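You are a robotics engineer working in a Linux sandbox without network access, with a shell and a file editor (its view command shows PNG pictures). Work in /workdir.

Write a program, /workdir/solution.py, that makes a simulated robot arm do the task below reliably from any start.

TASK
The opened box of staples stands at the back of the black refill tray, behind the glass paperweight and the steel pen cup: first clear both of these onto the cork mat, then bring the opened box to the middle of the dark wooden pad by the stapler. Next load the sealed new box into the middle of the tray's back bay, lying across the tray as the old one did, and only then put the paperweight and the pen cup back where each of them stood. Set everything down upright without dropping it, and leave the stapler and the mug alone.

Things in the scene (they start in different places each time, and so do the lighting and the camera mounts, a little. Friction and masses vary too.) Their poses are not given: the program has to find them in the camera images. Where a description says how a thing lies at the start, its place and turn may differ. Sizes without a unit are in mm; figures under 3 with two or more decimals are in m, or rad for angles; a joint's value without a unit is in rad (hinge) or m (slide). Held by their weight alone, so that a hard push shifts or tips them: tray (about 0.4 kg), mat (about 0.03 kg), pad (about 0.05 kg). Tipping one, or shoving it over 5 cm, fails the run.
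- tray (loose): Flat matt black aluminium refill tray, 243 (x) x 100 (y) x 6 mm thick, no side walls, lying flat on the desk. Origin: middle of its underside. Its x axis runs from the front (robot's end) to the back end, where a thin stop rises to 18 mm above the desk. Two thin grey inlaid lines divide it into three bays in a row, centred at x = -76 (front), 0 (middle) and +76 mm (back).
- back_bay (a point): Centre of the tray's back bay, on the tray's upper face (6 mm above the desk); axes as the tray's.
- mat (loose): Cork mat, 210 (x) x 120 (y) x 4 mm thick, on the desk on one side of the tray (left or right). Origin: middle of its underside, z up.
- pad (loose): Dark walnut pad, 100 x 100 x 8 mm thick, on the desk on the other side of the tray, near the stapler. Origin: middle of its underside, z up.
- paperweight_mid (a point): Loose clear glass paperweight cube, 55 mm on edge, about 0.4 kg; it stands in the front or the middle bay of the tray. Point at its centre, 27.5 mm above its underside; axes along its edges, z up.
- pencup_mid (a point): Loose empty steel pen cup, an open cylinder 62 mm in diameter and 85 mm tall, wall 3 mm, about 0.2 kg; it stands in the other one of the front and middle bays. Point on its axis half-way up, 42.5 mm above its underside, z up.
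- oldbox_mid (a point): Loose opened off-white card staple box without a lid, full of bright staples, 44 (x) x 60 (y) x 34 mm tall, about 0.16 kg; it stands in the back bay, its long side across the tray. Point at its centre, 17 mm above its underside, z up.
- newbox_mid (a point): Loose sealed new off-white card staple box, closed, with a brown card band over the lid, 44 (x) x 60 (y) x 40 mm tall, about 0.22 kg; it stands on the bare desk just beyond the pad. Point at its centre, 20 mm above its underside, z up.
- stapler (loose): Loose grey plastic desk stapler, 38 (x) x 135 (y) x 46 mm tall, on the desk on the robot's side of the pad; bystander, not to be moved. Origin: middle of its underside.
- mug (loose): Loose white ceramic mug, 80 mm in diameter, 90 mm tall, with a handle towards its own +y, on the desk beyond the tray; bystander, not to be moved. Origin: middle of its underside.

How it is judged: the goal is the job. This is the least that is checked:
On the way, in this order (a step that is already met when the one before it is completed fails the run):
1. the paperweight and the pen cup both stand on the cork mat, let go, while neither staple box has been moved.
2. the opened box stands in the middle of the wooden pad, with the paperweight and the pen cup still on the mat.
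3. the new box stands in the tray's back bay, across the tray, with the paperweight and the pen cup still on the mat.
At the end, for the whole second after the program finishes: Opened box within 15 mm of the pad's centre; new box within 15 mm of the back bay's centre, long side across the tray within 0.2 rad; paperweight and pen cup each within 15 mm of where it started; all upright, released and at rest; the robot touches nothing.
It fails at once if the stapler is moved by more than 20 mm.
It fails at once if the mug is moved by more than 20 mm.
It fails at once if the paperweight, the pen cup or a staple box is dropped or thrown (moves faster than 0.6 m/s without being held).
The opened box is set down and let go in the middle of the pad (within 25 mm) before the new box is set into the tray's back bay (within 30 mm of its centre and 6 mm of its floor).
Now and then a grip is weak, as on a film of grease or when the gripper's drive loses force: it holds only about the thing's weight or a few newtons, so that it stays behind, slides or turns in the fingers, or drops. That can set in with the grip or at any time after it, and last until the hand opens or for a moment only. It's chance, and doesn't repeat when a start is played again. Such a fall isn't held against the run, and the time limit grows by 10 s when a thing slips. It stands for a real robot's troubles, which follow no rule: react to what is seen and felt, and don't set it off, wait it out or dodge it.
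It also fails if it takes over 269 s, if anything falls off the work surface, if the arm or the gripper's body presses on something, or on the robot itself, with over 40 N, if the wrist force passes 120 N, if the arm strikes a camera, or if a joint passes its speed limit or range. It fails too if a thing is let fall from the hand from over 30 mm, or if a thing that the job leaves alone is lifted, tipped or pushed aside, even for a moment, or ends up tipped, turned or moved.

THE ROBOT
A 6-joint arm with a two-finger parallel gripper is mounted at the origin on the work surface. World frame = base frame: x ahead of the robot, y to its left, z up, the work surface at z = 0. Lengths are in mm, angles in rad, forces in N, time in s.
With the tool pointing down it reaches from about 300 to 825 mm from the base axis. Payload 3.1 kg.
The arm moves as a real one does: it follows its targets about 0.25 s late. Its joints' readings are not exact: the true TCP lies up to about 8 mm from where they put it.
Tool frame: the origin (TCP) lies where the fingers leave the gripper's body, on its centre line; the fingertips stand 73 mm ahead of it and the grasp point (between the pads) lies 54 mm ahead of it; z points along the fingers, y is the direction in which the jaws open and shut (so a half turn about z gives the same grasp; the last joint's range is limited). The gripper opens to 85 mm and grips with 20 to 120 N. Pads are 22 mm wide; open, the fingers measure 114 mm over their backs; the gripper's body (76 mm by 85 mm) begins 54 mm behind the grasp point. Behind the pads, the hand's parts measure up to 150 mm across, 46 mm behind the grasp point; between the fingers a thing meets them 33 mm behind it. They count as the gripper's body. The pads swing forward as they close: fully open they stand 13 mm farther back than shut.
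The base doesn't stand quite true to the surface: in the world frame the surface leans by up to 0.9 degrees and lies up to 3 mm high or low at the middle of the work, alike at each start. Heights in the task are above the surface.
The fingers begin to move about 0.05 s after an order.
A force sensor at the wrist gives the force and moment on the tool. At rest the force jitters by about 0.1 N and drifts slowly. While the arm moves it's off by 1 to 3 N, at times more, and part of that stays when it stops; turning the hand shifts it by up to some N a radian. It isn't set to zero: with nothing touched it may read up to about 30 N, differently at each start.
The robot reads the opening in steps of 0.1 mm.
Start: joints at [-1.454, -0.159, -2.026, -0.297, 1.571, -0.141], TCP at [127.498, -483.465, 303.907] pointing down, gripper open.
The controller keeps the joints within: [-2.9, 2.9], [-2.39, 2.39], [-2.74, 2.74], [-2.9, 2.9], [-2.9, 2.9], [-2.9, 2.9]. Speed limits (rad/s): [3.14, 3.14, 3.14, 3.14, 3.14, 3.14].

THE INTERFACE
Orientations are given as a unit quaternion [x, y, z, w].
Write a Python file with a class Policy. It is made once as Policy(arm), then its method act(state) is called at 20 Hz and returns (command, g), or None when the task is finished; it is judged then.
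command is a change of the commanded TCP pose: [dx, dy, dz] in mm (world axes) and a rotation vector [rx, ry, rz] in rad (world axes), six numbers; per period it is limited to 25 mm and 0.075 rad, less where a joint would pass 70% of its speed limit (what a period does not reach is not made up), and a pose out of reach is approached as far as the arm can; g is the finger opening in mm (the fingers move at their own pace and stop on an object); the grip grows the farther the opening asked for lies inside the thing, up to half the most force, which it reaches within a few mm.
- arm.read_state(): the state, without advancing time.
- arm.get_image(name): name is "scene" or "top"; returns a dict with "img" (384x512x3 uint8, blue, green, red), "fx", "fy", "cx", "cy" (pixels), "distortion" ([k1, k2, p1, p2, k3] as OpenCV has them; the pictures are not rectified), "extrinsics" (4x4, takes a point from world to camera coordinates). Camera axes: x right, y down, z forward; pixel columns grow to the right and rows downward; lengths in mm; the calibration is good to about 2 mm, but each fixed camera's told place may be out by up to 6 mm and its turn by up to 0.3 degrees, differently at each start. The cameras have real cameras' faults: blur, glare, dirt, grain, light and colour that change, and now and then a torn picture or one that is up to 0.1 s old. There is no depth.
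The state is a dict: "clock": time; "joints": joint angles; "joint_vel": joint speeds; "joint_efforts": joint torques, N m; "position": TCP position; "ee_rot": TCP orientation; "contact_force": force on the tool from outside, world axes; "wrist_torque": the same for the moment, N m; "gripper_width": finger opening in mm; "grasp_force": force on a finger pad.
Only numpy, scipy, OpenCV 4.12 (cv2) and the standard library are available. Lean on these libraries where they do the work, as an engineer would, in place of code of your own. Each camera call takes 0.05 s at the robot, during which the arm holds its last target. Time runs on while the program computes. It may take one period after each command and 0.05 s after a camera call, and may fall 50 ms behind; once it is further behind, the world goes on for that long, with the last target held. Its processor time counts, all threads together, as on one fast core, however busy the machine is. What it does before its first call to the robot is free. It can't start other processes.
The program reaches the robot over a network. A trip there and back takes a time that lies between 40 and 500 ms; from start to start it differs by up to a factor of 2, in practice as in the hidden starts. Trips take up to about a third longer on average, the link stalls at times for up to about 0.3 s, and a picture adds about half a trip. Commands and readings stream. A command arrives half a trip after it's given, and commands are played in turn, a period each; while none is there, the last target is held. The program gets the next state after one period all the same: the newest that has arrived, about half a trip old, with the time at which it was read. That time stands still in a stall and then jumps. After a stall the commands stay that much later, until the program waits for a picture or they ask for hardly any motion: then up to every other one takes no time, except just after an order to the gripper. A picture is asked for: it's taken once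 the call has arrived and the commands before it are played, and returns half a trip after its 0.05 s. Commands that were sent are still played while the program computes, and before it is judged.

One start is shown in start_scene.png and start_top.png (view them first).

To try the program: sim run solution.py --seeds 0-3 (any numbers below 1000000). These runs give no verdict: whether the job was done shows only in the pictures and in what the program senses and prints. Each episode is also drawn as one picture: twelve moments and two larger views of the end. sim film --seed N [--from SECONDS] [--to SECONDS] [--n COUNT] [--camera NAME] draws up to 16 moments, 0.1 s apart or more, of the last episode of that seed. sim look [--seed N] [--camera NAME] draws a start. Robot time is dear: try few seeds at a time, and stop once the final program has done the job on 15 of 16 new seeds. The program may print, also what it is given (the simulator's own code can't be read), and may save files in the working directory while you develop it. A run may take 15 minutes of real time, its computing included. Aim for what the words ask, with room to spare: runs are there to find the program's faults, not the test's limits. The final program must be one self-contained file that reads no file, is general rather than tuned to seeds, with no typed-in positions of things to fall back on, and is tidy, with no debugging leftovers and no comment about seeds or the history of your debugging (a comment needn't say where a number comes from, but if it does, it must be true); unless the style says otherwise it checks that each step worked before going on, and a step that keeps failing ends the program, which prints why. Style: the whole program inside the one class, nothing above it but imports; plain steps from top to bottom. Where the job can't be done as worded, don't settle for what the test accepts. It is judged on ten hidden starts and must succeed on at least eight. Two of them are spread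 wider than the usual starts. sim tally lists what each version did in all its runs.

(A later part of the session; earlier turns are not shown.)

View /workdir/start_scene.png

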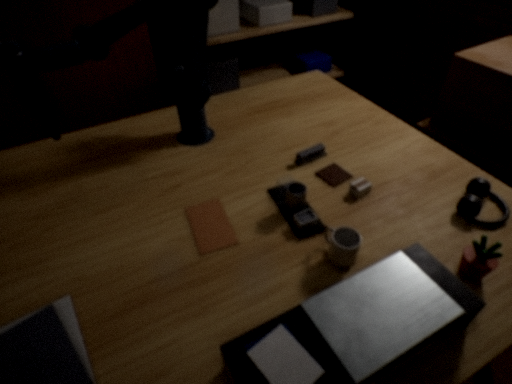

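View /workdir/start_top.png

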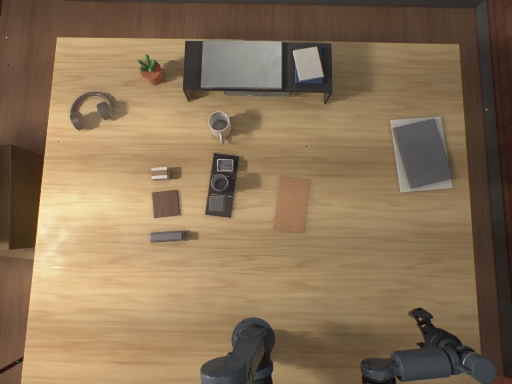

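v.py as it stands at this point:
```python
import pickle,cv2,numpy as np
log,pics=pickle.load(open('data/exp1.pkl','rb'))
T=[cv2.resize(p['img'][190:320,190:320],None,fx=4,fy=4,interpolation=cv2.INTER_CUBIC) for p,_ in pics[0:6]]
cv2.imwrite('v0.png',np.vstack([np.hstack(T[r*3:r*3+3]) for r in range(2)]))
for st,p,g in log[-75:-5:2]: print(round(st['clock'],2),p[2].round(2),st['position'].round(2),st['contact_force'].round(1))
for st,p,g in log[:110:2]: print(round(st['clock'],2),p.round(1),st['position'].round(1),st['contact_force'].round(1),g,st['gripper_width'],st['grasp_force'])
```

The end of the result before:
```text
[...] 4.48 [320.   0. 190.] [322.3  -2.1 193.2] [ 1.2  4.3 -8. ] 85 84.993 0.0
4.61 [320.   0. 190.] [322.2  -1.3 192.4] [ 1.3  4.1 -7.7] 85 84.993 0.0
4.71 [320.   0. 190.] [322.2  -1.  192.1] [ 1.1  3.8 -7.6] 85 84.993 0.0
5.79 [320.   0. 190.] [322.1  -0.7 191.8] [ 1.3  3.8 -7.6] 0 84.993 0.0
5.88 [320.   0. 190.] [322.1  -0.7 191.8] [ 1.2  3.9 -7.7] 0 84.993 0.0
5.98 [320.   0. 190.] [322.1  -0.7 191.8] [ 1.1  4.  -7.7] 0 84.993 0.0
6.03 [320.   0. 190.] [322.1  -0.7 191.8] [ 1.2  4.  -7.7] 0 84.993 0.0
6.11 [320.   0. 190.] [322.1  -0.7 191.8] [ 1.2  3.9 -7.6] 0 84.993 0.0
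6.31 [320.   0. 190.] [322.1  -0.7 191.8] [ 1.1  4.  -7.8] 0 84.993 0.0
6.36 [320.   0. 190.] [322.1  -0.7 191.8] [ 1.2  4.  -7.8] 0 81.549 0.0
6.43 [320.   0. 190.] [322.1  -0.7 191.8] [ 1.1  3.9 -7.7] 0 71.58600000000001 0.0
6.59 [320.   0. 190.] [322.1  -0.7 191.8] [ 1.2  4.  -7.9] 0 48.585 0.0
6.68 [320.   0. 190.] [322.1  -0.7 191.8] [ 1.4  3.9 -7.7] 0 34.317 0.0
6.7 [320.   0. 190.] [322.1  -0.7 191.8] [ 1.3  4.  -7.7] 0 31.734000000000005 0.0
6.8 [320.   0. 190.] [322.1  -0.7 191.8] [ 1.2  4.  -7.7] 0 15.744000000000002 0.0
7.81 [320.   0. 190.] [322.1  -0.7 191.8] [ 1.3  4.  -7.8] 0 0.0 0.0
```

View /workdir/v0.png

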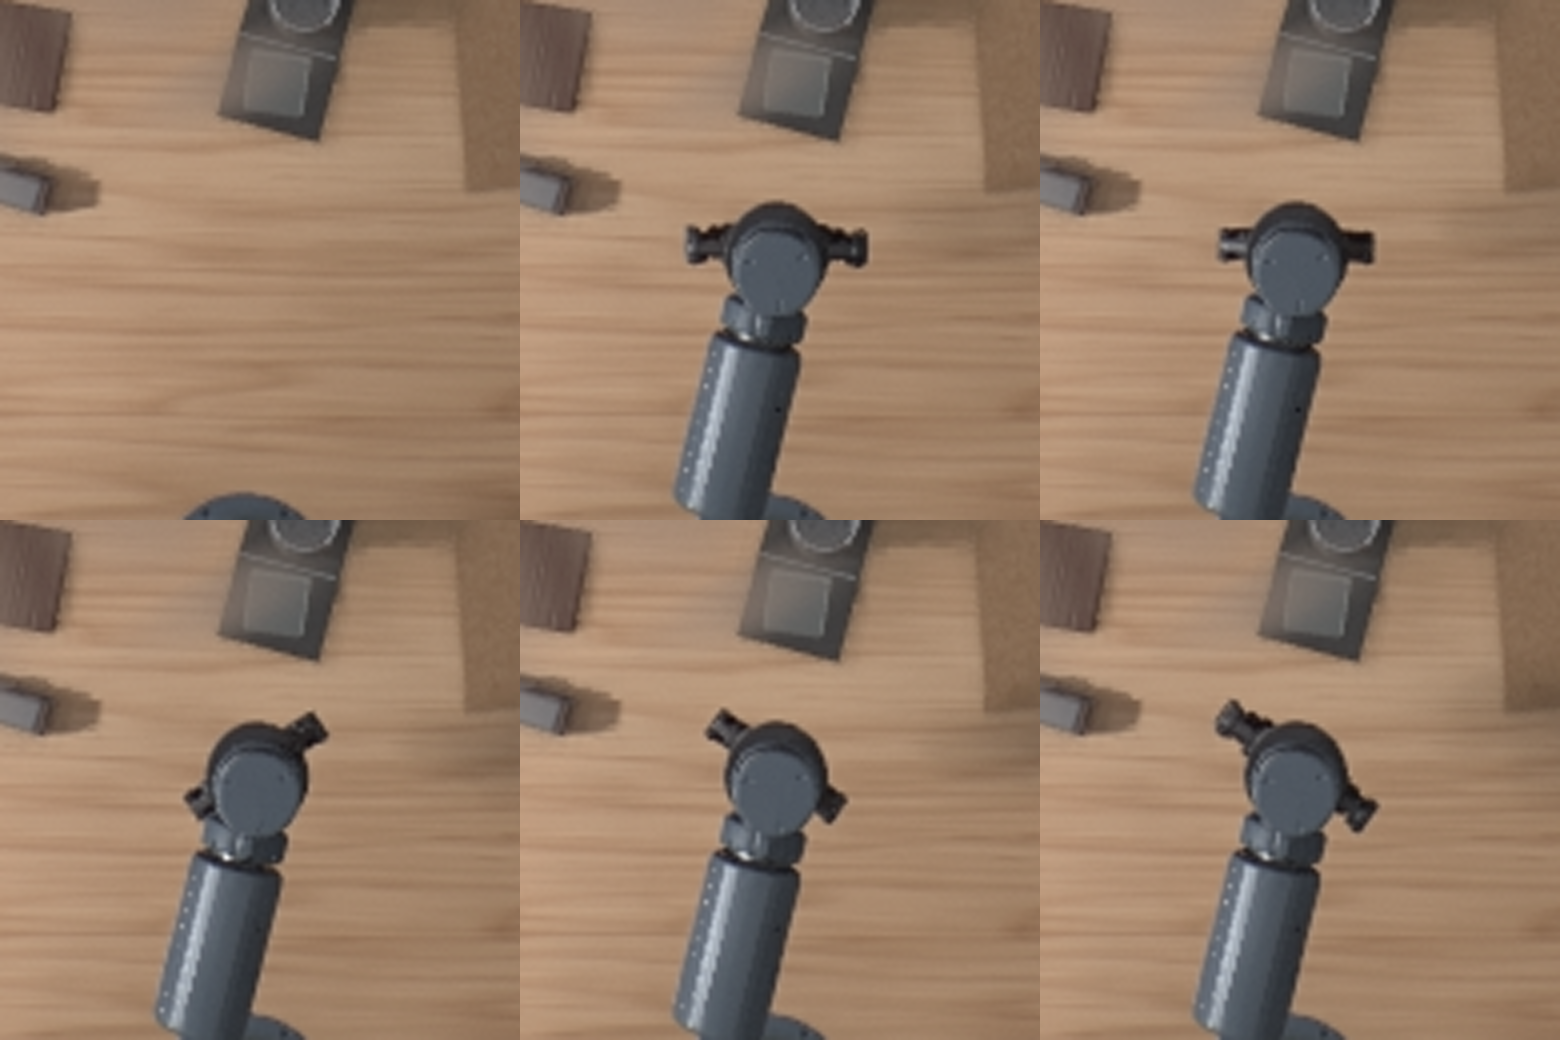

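```bash
cd /workdir; cat > v.py <<'E'
import pickle,glob,cv2,numpy as np
T=[]
def ortho(p,c,z,hx,hy,res):
    X,Y=np.meshgrid(np.arange(c[0]+hx,c[0]-hx,-res),np.arange(c[1]+hy,c[1]-hy,-res),indexing='ij')
    P=np.stack([X,Y,np.full_like(X,z)],-1).reshape(-1,3)
    E=p['extrinsics'];K=np.array([[p['fx'],0,p['cx']],[0,p['fy'],p['cy']],[0,0,1]])
    uv=cv2.projectPoints(P,cv2.Rodrigues(E[:3,:3])[0],E[:3,3],K,p['distortion'])[0].reshape(*X.shape,2).astype(np.float32)
    return cv2.remap(p['img'],uv,None,cv2.INTER_CUBIC)
for i,f in enumerate(sorted(glob.glob('data/p_*'))):
    p=pickle.load(open(f,'rb'))['top'][0]
    o=ortho(p,(550,0),0,200,150,1.).mean(2)
    b=cv2.blur(o,(90,200));r,c=np.unravel_index(b[100:300,50:250].argmin(),(200,200))
    o=ortho(p,(650-r,100-c),40,140,75,.7).astype(float);o=(np.clip(o/np.percentile(o,98),0,1)**.75*255).astype(np.uint8);cv2.putText(o,str(i),(5,20),0,.7,(0,0,255),2);T.append(o)
cv2.imwrite(f'v0.png',np.vstack([np.hstack(T[r*8:r*8+8]) for r in range(3)]))
E
python3 v.py
```

View /workdir/v0.png

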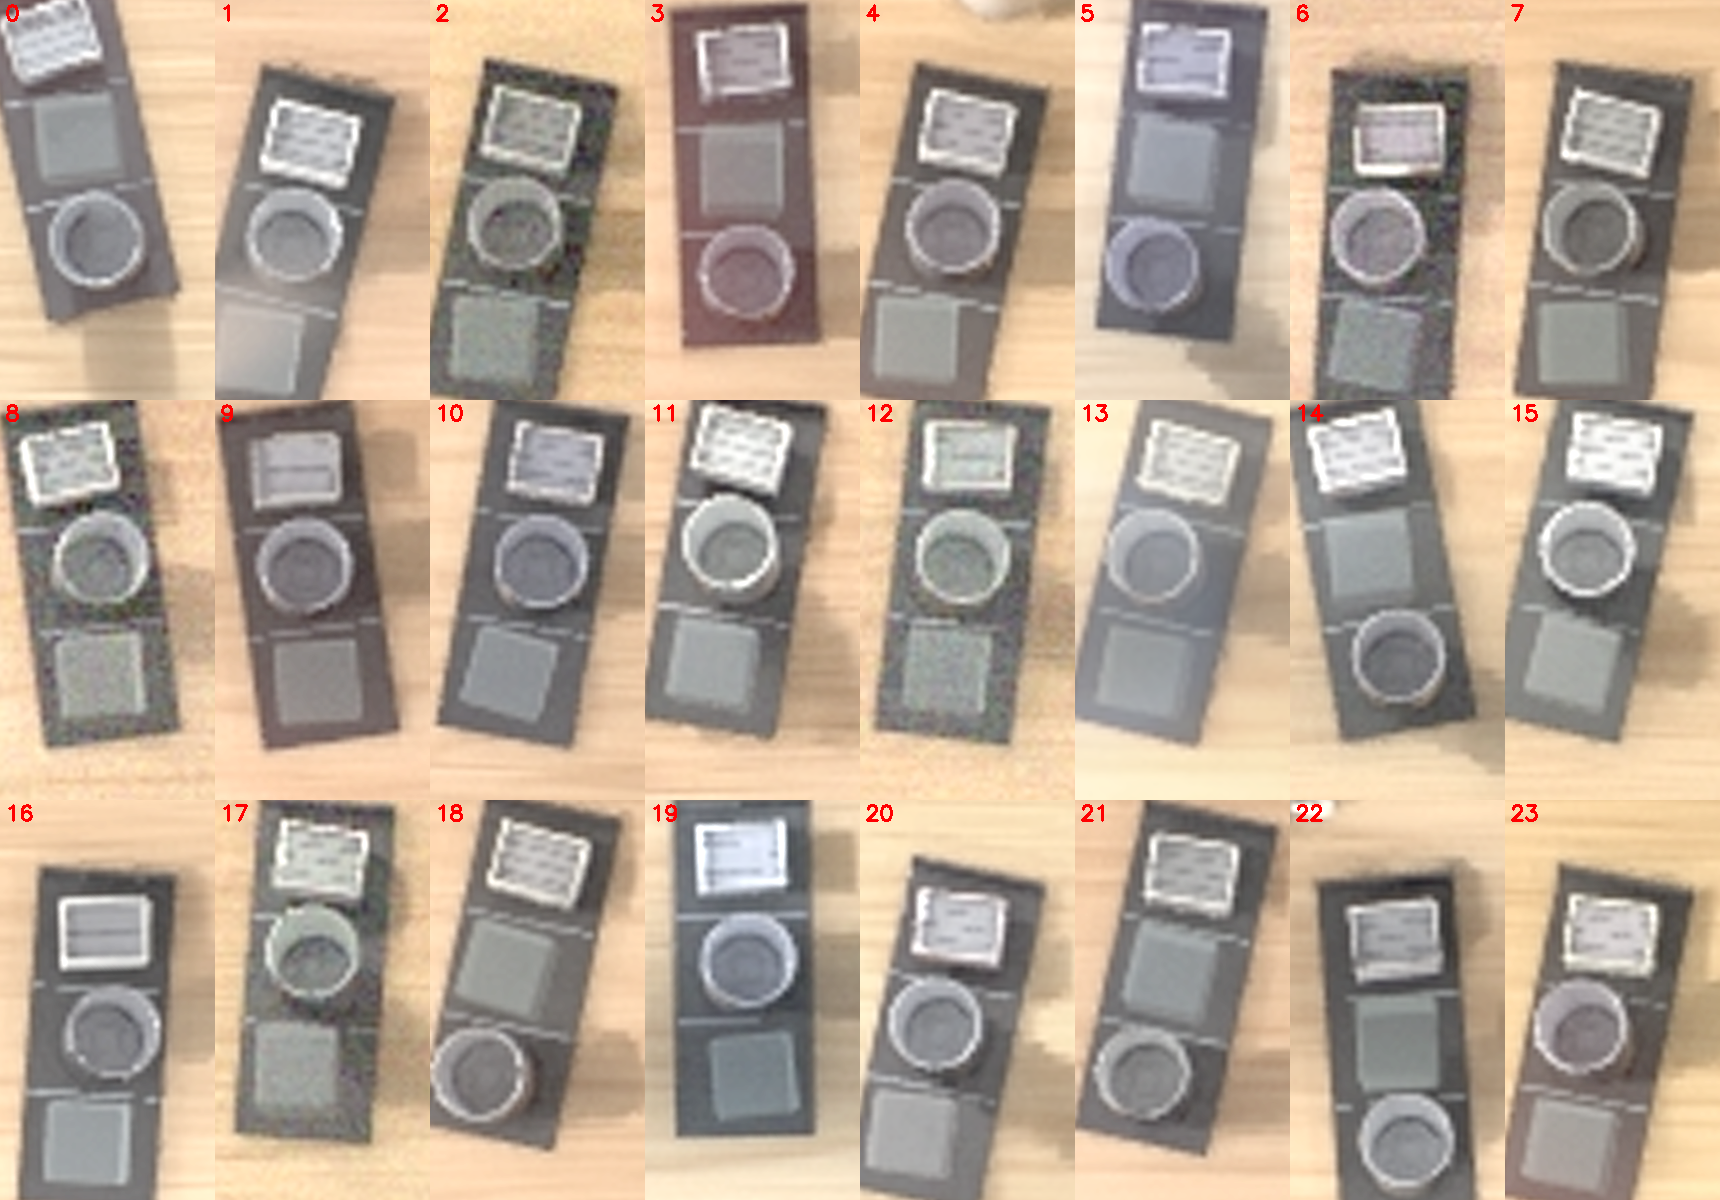

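```bash
cd /workdir; cat > vis.py <<'E'
import numpy as np, cv2
class V:
    # length along own x, width along own y, height
    SIZE = {"tray": (243, 100, 6), "mat": (210, 120, 4), "pad": (100, 100, 8),
            "paperweight": (55, 55, 55), "pen cup": (62, 62, 85),
            "opened box": (44, 60, 34), "new box": (44, 60, 40)}
    @staticmethod
    def turned(yaw):
        return np.array([[np.cos(yaw), -np.sin(yaw)], [np.sin(yaw), np.cos(yaw)]])
    def plan_view(self, pic, pose, z, half, res):
        rows, cols = np.ceil(np.asarray(half) / res).astype(int)
        axes = self.turned(pose[2]) * res
        to_world = np.zeros((4, 3))
        to_world[:2] = np.c_[axes[:, 1], axes[:, 0], pose[:2] - axes @ (rows, cols)]
        to_world[2:, 2] = z, 1
        K = np.array([[pic["fx"], 0, pic["cx"]], [0, pic["fy"], pic["cy"]], [0, 0, 1]])
        maps = cv2.initUndistortRectifyMap(K, np.asarray(pic["distortion"]), None,
            np.linalg.inv(pic["extrinsics"][:3] @ to_world), (2 * cols + 1, 2 * rows + 1), cv2.CV_32FC1)
        return cv2.remap(pic["img"], *maps, cv2.INTER_CUBIC, borderMode=cv2.BORDER_REPLICATE)
    def outline(self, name):
        """edges: x, y, direction from bright to dark, half length"""
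        q=np.pi/2
        if name=="hand":
            return [(0,s*74,-s*q,11) for s in (1,-1)]+[(t*14,s*63,q+t*q,10) for s in (1,-1) for t in (1,-1)]
        a,b=np.array(self.SIZE[name][:2])/2
        if name=="pen cup":
            return [(r*np.cos(t),r*np.sin(t),t+flip,8) for t in np.arange(12)*np.pi/6 for r,flip in ((32,0),(26,np.pi))]
        e=[(a,0,0,b-2),(-a,0,2*q,b-2),(0,b,q,a-2),(0,-b,-q,a-2)]
        if name in("tray","pad"): return [(x,y,t+np.pi,l) for x,y,t,l in e]
        if name=="new box": e+=[(9,0,2*q,b-2),(-9,0,0,b-2)]
        return e
    def kernels(self, edges, res):
        half=np.array([(abs(x)+abs(np.sin(t))*l,abs(y)+abs(np.cos(t))*l) for x,y,t,l in edges]).max(0)+9
        n=np.ceil(half/res).astype(int)
        u,v=np.mgrid[-n[0]:n[0]+1,-n[1]:n[1]+1]*res
        out=[]
        for x,y,t,l in edges:
            d=(u-x)*np.cos(t)+(v-y)*np.sin(t); s=-(u-x)*np.sin(t)+(v-y)*np.cos(t)
            k=-d*np.exp(-d*d/(2*max(2.5,.9*res)**2))*np.clip((l-abs(s))/res+.5,0,1)
            out.append((np.maximum(k,0)/np.maximum(k,0).sum()-np.minimum(k,0)/np.minimum(k,0).sum()).astype(np.float32))
        return out,n*res
    def merit(self,name,steps):
        if name=="mat":
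            s=np.array([x@self.white for x in steps])
            m=s.sum(0); m/=np.linalg.norm(m,axis=-1,keepdims=True)+1e-6
            s=(s*m).sum(-1)
        else: s=steps
        return (np.sign(s)*np.sqrt(abs(s))).mean(0)
    def search(self,pic,name,z,guess,reach,turn,res,step,avoid=()):
        ks,half=self.kernels(self.outline(name),res)
        img=pic["img"]
        if name in("tray","pad","hand"): img=img.mean(2)
        elif name!="mat": img=img[...,0].copy()
        pic=dict(pic,img=img)
        best=(-np.inf,None)
        n=int(round(turn/step))
        for yaw in guess[2]+np.arange(-n,n+1)*step:
            view=self.plan_view(pic,np.r_[guess[:2],yaw],z,half+reach,res)
            r,c=np.array(ks[0].shape)//2
            if name=="mat": steps=np.array([np.dstack([cv2.matchTemplate(ch,k,cv2.TM_CCORR) for ch in cv2.split(view)]) for k in ks])
            else: steps=np.array([cv2.matchTemplate(view,k,cv2.TM_CCORR) for k in ks])
            m=self.merit(name,steps)
            xy=(np.indices(m.shape).transpose(1,2,0)-np.array(m.shape)//2)*res@self.turned(yaw).T+guess[:2]
            for p,d in avoid: m[np.linalg.norm(xy-p[:2],axis=-1)<d]=-9
            i=np.unravel_index(m.argmax(),m.shape)
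            if m[i]>best[0]: best=(float(m[i]),np.r_[xy[i],yaw])
        return best
    def find(self,pic,name,z,guess,reach,turn,avoid=()):
        size=max(self.SIZE.get(name,(150,))[:2]); step=7/size
        s,p=self.search(pic,name,z,np.array(guess,float),np.array(reach),turn,3.,step,avoid)
        return self.search(pic,name,z,p,4,step if turn else 0,.75,step/5)
    def prep(self,p):
        pic=dict(p,img=np.log(p["img"].astype(np.float32)+12))
        return pic
    def survey(self,pic):
        o={}
        o['tray']=self.find(pic,'tray',6,(560,0,0),(200,250),.6)
        t=o['tray'][1]; R=self.turned(t[2])
        bay=lambda x:np.r_[t[:2]+R@(x,0),t[2]]
        o['pad']=self.find(pic,'pad',8,(t[0],t[1],0),(180,420),.78,[(t,160)])
        p=o['pad'][1]; side=np.sign(p[1]-t[1])
        g=np.array([t[0],t[1]-side*290,0])
        view=cv2.GaussianBlur(self.plan_view(pic,g,4,(200,170),3.),(0,0),2)
        d=np.r_[(view[3:]-view[:-3]).reshape(-1,3),(view[:,3:]-view[:,:-3]).reshape(-1,3)]
        self.white=np.linalg.cholesky(np.linalg.inv(np.cov(d.T))).astype(np.float32)
        o['mat']=self.find(pic,'mat',4,g,(150,130),.5)
        o['new box']=self.find(pic,'new box',40,(p[0]+125,p[1],0),(70,100),1.57)
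        o['opened box']=self.find(pic,'opened box',40,bay(76),(15,20),.4)
        opts=[(self.find(pic,'pen cup',91,bay(a),(15,22),0),self.find(pic,'paperweight',61,bay(b),(15,22),.78)) for a,b in((0,-76),(-76,0))]
        opts.sort(key=lambda x:-x[0][0]-x[1][0])
        o['pen cup'],o['paperweight']=opts[0]
        self.alt=[round(x[0],2) for x in opts[1]]
        return o
E
cat > t.py <<'E'
import pickle,glob,cv2,numpy as np,time
from vis import V
cv2.setNumThreads(1)
v=V();T=[]
Z={'tray':6,'pad':8,'mat':4,'new box':40,'opened box':40,'pen cup':91,'paperweight':61}
def draw(p,o,f=3):
    im=cv2.resize(p['img'],None,fx=f,fy=f,interpolation=cv2.INTER_CUBIC)
    E=p['extrinsics'];K=np.array([[p['fx'],0,p['cx']],[0,p['fy'],p['cy']],[0,0,1]])
    for n,(s,q) in o.items():
        a,b=np.array(v.SIZE[n][:2])/2
        P=np.array([(a,b),(a,-b),(-a,-b),(-a,b)]) if n!='pen cup' else np.array([(31*np.cos(t),31*np.sin(t)) for t in np.arange(16)*np.pi/8])
        P=np.c_[P@v.turned(q[2]).T+q[:2],np.full(len(P),Z[n])]
        uv=cv2.projectPoints(P,cv2.Rodrigues(E[:3,:3])[0],E[:3,3],K,p['distortion'])[0][:,0]
        cv2.polylines(im,[(((uv+.5)*f-.5)*16).astype(np.int32)],True,(0,255,0),1,cv2.LINE_AA,4)
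    return im[135*f:265*f,135*f:375*f]
if __name__=='__main__':
  for i,f in enumerate(sorted(glob.glob('data/p_*'))):
    p=pickle.load(open(f,'rb'))['top'][0]
    t0=time.process_time();o=v.survey(v.prep(p))
    t=o['tray'][1];L=lambda n:(v.turned(-t[2])@(o[n][1][:2]-t[:2])).round(0)
    print(i,round(time.process_time()-t0,2),{k[:5]:round(s,2) for k,(s,q) in o.items()},v.alt,t.round(2),L('opened box'),L('pen cup'),L('paperweight'),(o['mat'][1]-t*[1,1,0]).round(1),(o['pad'][1]-t*[1,1,0]).round(1),(o['new box'][1]-o['pad'][1]*[1,1,0]).round(1))
    T.append(draw(p,o))
  for k in range(2): cv2.imwrite(f'v{k}.png',np.vstack([np.hstack(T[k*12+r*3:k*12+r*3+3]) for r in range(4)]))
E
python3 -c "
import numpy as np;np.set_printoptions(suppress=True)
exec(open('t.py').read())"
```

View /workdir/v0.png

View /workdir/v1.png

```text
0 1.11 {'tray': 0.71, 'pad': 0.57, 'mat': 2.52, 'new b': 0.66, 'opene': 0.72, 'pen c': 0.58, 'paper': 0.53} [0.12, 0.4] [508.51 124.28   0.22] [74. -0.] [-75.  -3.] [ 0. -4.] [ -57.9 -294.1   -0. ] [-73.5 204.    0. ] [119.5   2.8  -0.2]
1 1.1 {'tray': 0.67, 'pad': 0.54, 'mat': 2.4, 'new b': 0.63, 'opene': 0.66, 'pen c': 0.51, 'paper': 0.44} [0.1, 0.42] [537.04 -45.46  -0.25] [71.  4.] [-2. -1.] [-80.   3.] [ -65.2 -213.9    0.1] [-49.7 275.9  -0.2] [115.3  -5.2  -0. ]
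2 1.1 {'tray': 0.78, 'pad': 0.59, 'mat': 2.22, 'new b': 0.57, 'opene': 0.67, 'pen c': 0.54, 'paper': 0.52} [0.16, 0.5] [561.6   30.3   -0.21] [73.  5.] [-1.  0.] [-78.   1.] [ -64.1 -226.2   -0.1] [-46.4 267.1  -0.1] [121.9 -10.8  -0.4]
3 1.09 {'tray': 0.78, 'pad': 0.62, 'mat': 2.57, 'new b': 0.61, 'opene': 0.78, 'pen c': 0.55, 'paper': 0.57} [0.15, 0.47] [628.74 -42.27   0.04] [76. -1.] [-78.   4.] [-1.  3.] [ -31.  -237.9   -0.1] [-67.5 262.5   0. ] [117.9   2.5  -0.3]
4 1.07 {'tray': 0.75, 'pad': 0.57, 'mat': 2.37, 'new b': 0.68, 'opene': 0.73, 'pen c': 0.58, 'paper': 0.54} [0.13, 0.47] [576.46 -31.61  -0.21] [74.  3.] [-1. -2.] [-76.   7.] [ -61.7 -243.9   -0.1] [-75.  238.5   0. ] [116.1   1.   -0.1]
5 1.07 {'tray': 0.77, 'pad': 0.68, 'mat': 2.56, 'new b': 0.59, 'opene': 0.68, 'pen c': 0.41, 'paper': 0.5} [0.08, 0.45] [540.15  95.92  -0.12] [72.  4.] [-75.   4.] [1. 3.] [-98.2 217.7  -0.1] [-101.2 -253.8   -0.1] [118.9 -13.    0.2]
6 1.07 {'tray': 0.76, 'pad': 0.65, 'mat': 2.7, 'new b': 0.58, 'opene': 0.74, 'pen c': 0.59, 'paper': 0.56} [0.11, 0.56] [510.59  68.2   -0.06] [71. -3.] [-3.  5.] [-75.   4.] [-37.4 259.4  -0.1] [ -52.  -245.     0.1] [117.6   7.6  -0.1]
7 1.09 {'tray': 0.77, 'pad': 0.68, 'mat': 2.33, 'new b': 0.65, 'opene': 0.7, 'pen c': 0.58, 'paper': 0.55} [0.13, 0.44] [490.32 104.84  -0.13] [71.  2.] [-2.  2.] [-79.   3.] [ -50.9 -278.5    0.1] [-79.9 222.9  -0.1] [116.   -5.3   0. ]
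8 1.09 {'tray': 0.77, 'pad': 0.7, 'mat': 2.19, 'new b': 0.6, 'opene': 0.72, 'pen c': 0.58, 'paper': 0.57} [0.17, 0.52] [547.77 -88.16   0.14] [75.  7.] [0. 0.] [-76.   8.] [ 19.5 155.4  -0.4] [-105.2 -230.6   -0.1] [120.2  -2.7   0.2]
9 1.1 {'tray': 0.78, 'pad': 0.69, 'mat': 2.57, 'new b': 0.56, 'opene': 0.73, 'pen c': 0.59, 'paper': 0.56} [0.14, 0.52] [507.34  23.43   0.14] [70. -2.] [-2.  2.] [-79.   4.] [-33.7 201.1  -0. ] [ -76.5 -286.4   -0.1] [112.3  -3.8   0. ]
10 1.08 {'tray': 0.79, 'pad': 0.65, 'mat': 2.08, 'new b': 0.56, 'opene': 0.74, 'pen c': 0.58, 'paper': 0.58} [0.12, 0.5] [502.67 -31.86  -0.17] [74. -2.] [-1. -3.] [-77.   5.] [ -88.  -209.1    0.1] [-82.  256.1  -0.1] [114.3  -7.8  -0.2]
11 1.07 {'tray': 0.75, 'pad': 0.54, 'mat': 2.48, 'new b': 0.68, 'opene': 0.77, 'pen c': 0.64, 'paper': 0.54} [0.15, 0.52] [580.55  91.6   -0.16] [77.  5.] [ 1. -2.] [-77.  -1.] [ -27.3 -269.2   -0.1] [-60.  199.5   0. ] [123.4   5.5  -0.1]
12 1.06 {'tray': 0.7, 'pad': 0.51, 'mat': 1.85, 'new b': 0.59, 'opene': 0.73, 'pen c': 0.57, 'paper': 0.49} [0.11, 0.47] [586.57 -57.44  -0.12] [75.  7.] [-5.  5.] [-80.   4.] [  35.5 -150.1    0.5] [-102.6  230.4    0.1] [123.3   3.4   0.4]
13 1.09 {'tray': 0.64, 'pad': 0.58, 'mat': 2.81, 'new b': 0.52, 'opene': 0.61, 'pen c': 0.42, 'paper': 0.37} [0.11, 0.38] [538.21  97.57  -0.24] [72.  1.] [-2.  4.] [-78.  -3.] [-65.1 256.3  -0.1] [ -21.  -240.7    0. ] [116.8  -1.2   0.3]
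14 1.11 {'tray': 0.73, 'pad': 0.61, 'mat': 2.35, 'new b': 0.69, 'opene': 0.79, 'pen c': 0.6, 'paper': 0.55} [0.09, 0.37] [621.59  39.4    0.18] [77.  1.] [-76.  -0.] [1. 6.] [-70.6 255.2   0.1] [ -77.5 -232.9   -0.1] [110.2 -18.6  -0.4]
15 1.08 {'tray': 0.7, 'pad': 0.61, 'mat': 2.57, 'new b': 0.65, 'opene': 0.8, 'pen c': 0.67, 'paper': 0.55} [0.09, 0.54] [593.84 -13.33  -0.22] [77.  0.] [-1.  2.] [-73.  -5.] [-66.2 211.   -0.1] [ -73.  -256.4    0.1] [120.5  13.4  -0.1]
16 1.07 {'tray': 0.77, 'pad': 0.61, 'mat': 2.67, 'new b': 0.59, 'opene': 0.72, 'pen c': 0.5, 'paper': 0.56} [0.16, 0.5] [499.4  -61.11  -0.07] [73.  3.] [-2. -4.] [-76.   5.] [-93.9 270.3   0. ] [ -64.1 -233.1    0. ] [119.7   5.9  -0.1]
17 1.1 {'tray': 0.72, 'pad': 0.61, 'mat': 2.25, 'new b': 0.68, 'opene': 0.74, 'pen c': 0.53, 'paper': 0.58} [0.13, 0.49] [598.4   26.03  -0.07] [74.  0.] [-3.  1.] [-74.   7.] [ -90.3 -231.2    0.1] [-58.5 234.2   0.1] [114.5  13.1   0.2]
18 1.09 {'tray': 0.74, 'pad': 0.67, 'mat': 2.5, 'new b': 0.63, 'opene': 0.66, 'pen c': 0.6, 'paper': 0.54} [0.11, 0.4] [545.18 114.8   -0.21] [75.  0.] [-79.   5.] [-4.  7.] [-67.3 250.8  -0.1] [ -49.4 -249.3    0.1] [116.   13.5   0. ]
19 1.08 {'tray': 0.74, 'pad': 0.6, 'mat': 2.49, 'new b': 0.61, 'opene': 0.82, 'pen c': 0.62, 'paper': 0.58} [0.13, 0.47] [509.74 -20.24   0.01] [75.  2.] [-4.  1.] [-79.  -4.] [-58.7 236.7   0.1] [ -41.3 -245.2   -0.1] [117.1  -2.6   0.2]
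20 1.1 {'tray': 0.74, 'pad': 0.58, 'mat': 3.01, 'new b': 0.59, 'opene': 0.8, 'pen c': 0.57, 'paper': 0.54} [0.14, 0.52] [540.7   66.71  -0.21] [74.  5.] [-0.  3.] [-76.   7.] [-31.7 228.2   0. ] [ -59.1 -272.5    0.1] [111.8   9.8   0.1]
21 1.07 {'tray': 0.72, 'pad': 0.64, 'mat': 2.57, 'new b': 0.66, 'opene': 0.72, 'pen c': 0.45, 'paper': 0.51} [0.15, 0.45] [583.71  41.08  -0.22] [71.  4.] [-78.   4.] [-0.  3.] [-70.5 216.5   0. ] [ -68.2 -266.3   -0. ] [117.6   1.6  -0.1]
22 1.07 {'tray': 0.8, 'pad': 0.65, 'mat': 2.3, 'new b': 0.59, 'opene': 0.64, 'pen c': 0.52, 'paper': 0.49} [0.21, 0.52] [611.78  27.82   0.07] [70. -4.] [-79.  -2.] [-8. -1.] [-57.3 282.7   0.1] [ -80.9 -219.6   -0.1] [115.2  -5.3   0.1]
23 1.08 {'tray': 0.74, 'pad': 0.61, 'mat': 2.26, 'new b': 0.67, 'opene': 0.7, 'pen c': 0.54, 'paper': 0.53} [0.11, 0.49] [573.75  85.98  -0.2 ] [74.  0.] [-2.  2.] [-79.  -1.] [ -59.9 -256.1   -0.1] [-61.2 242.6  -0.1] [110.7   3.    0. ]
```

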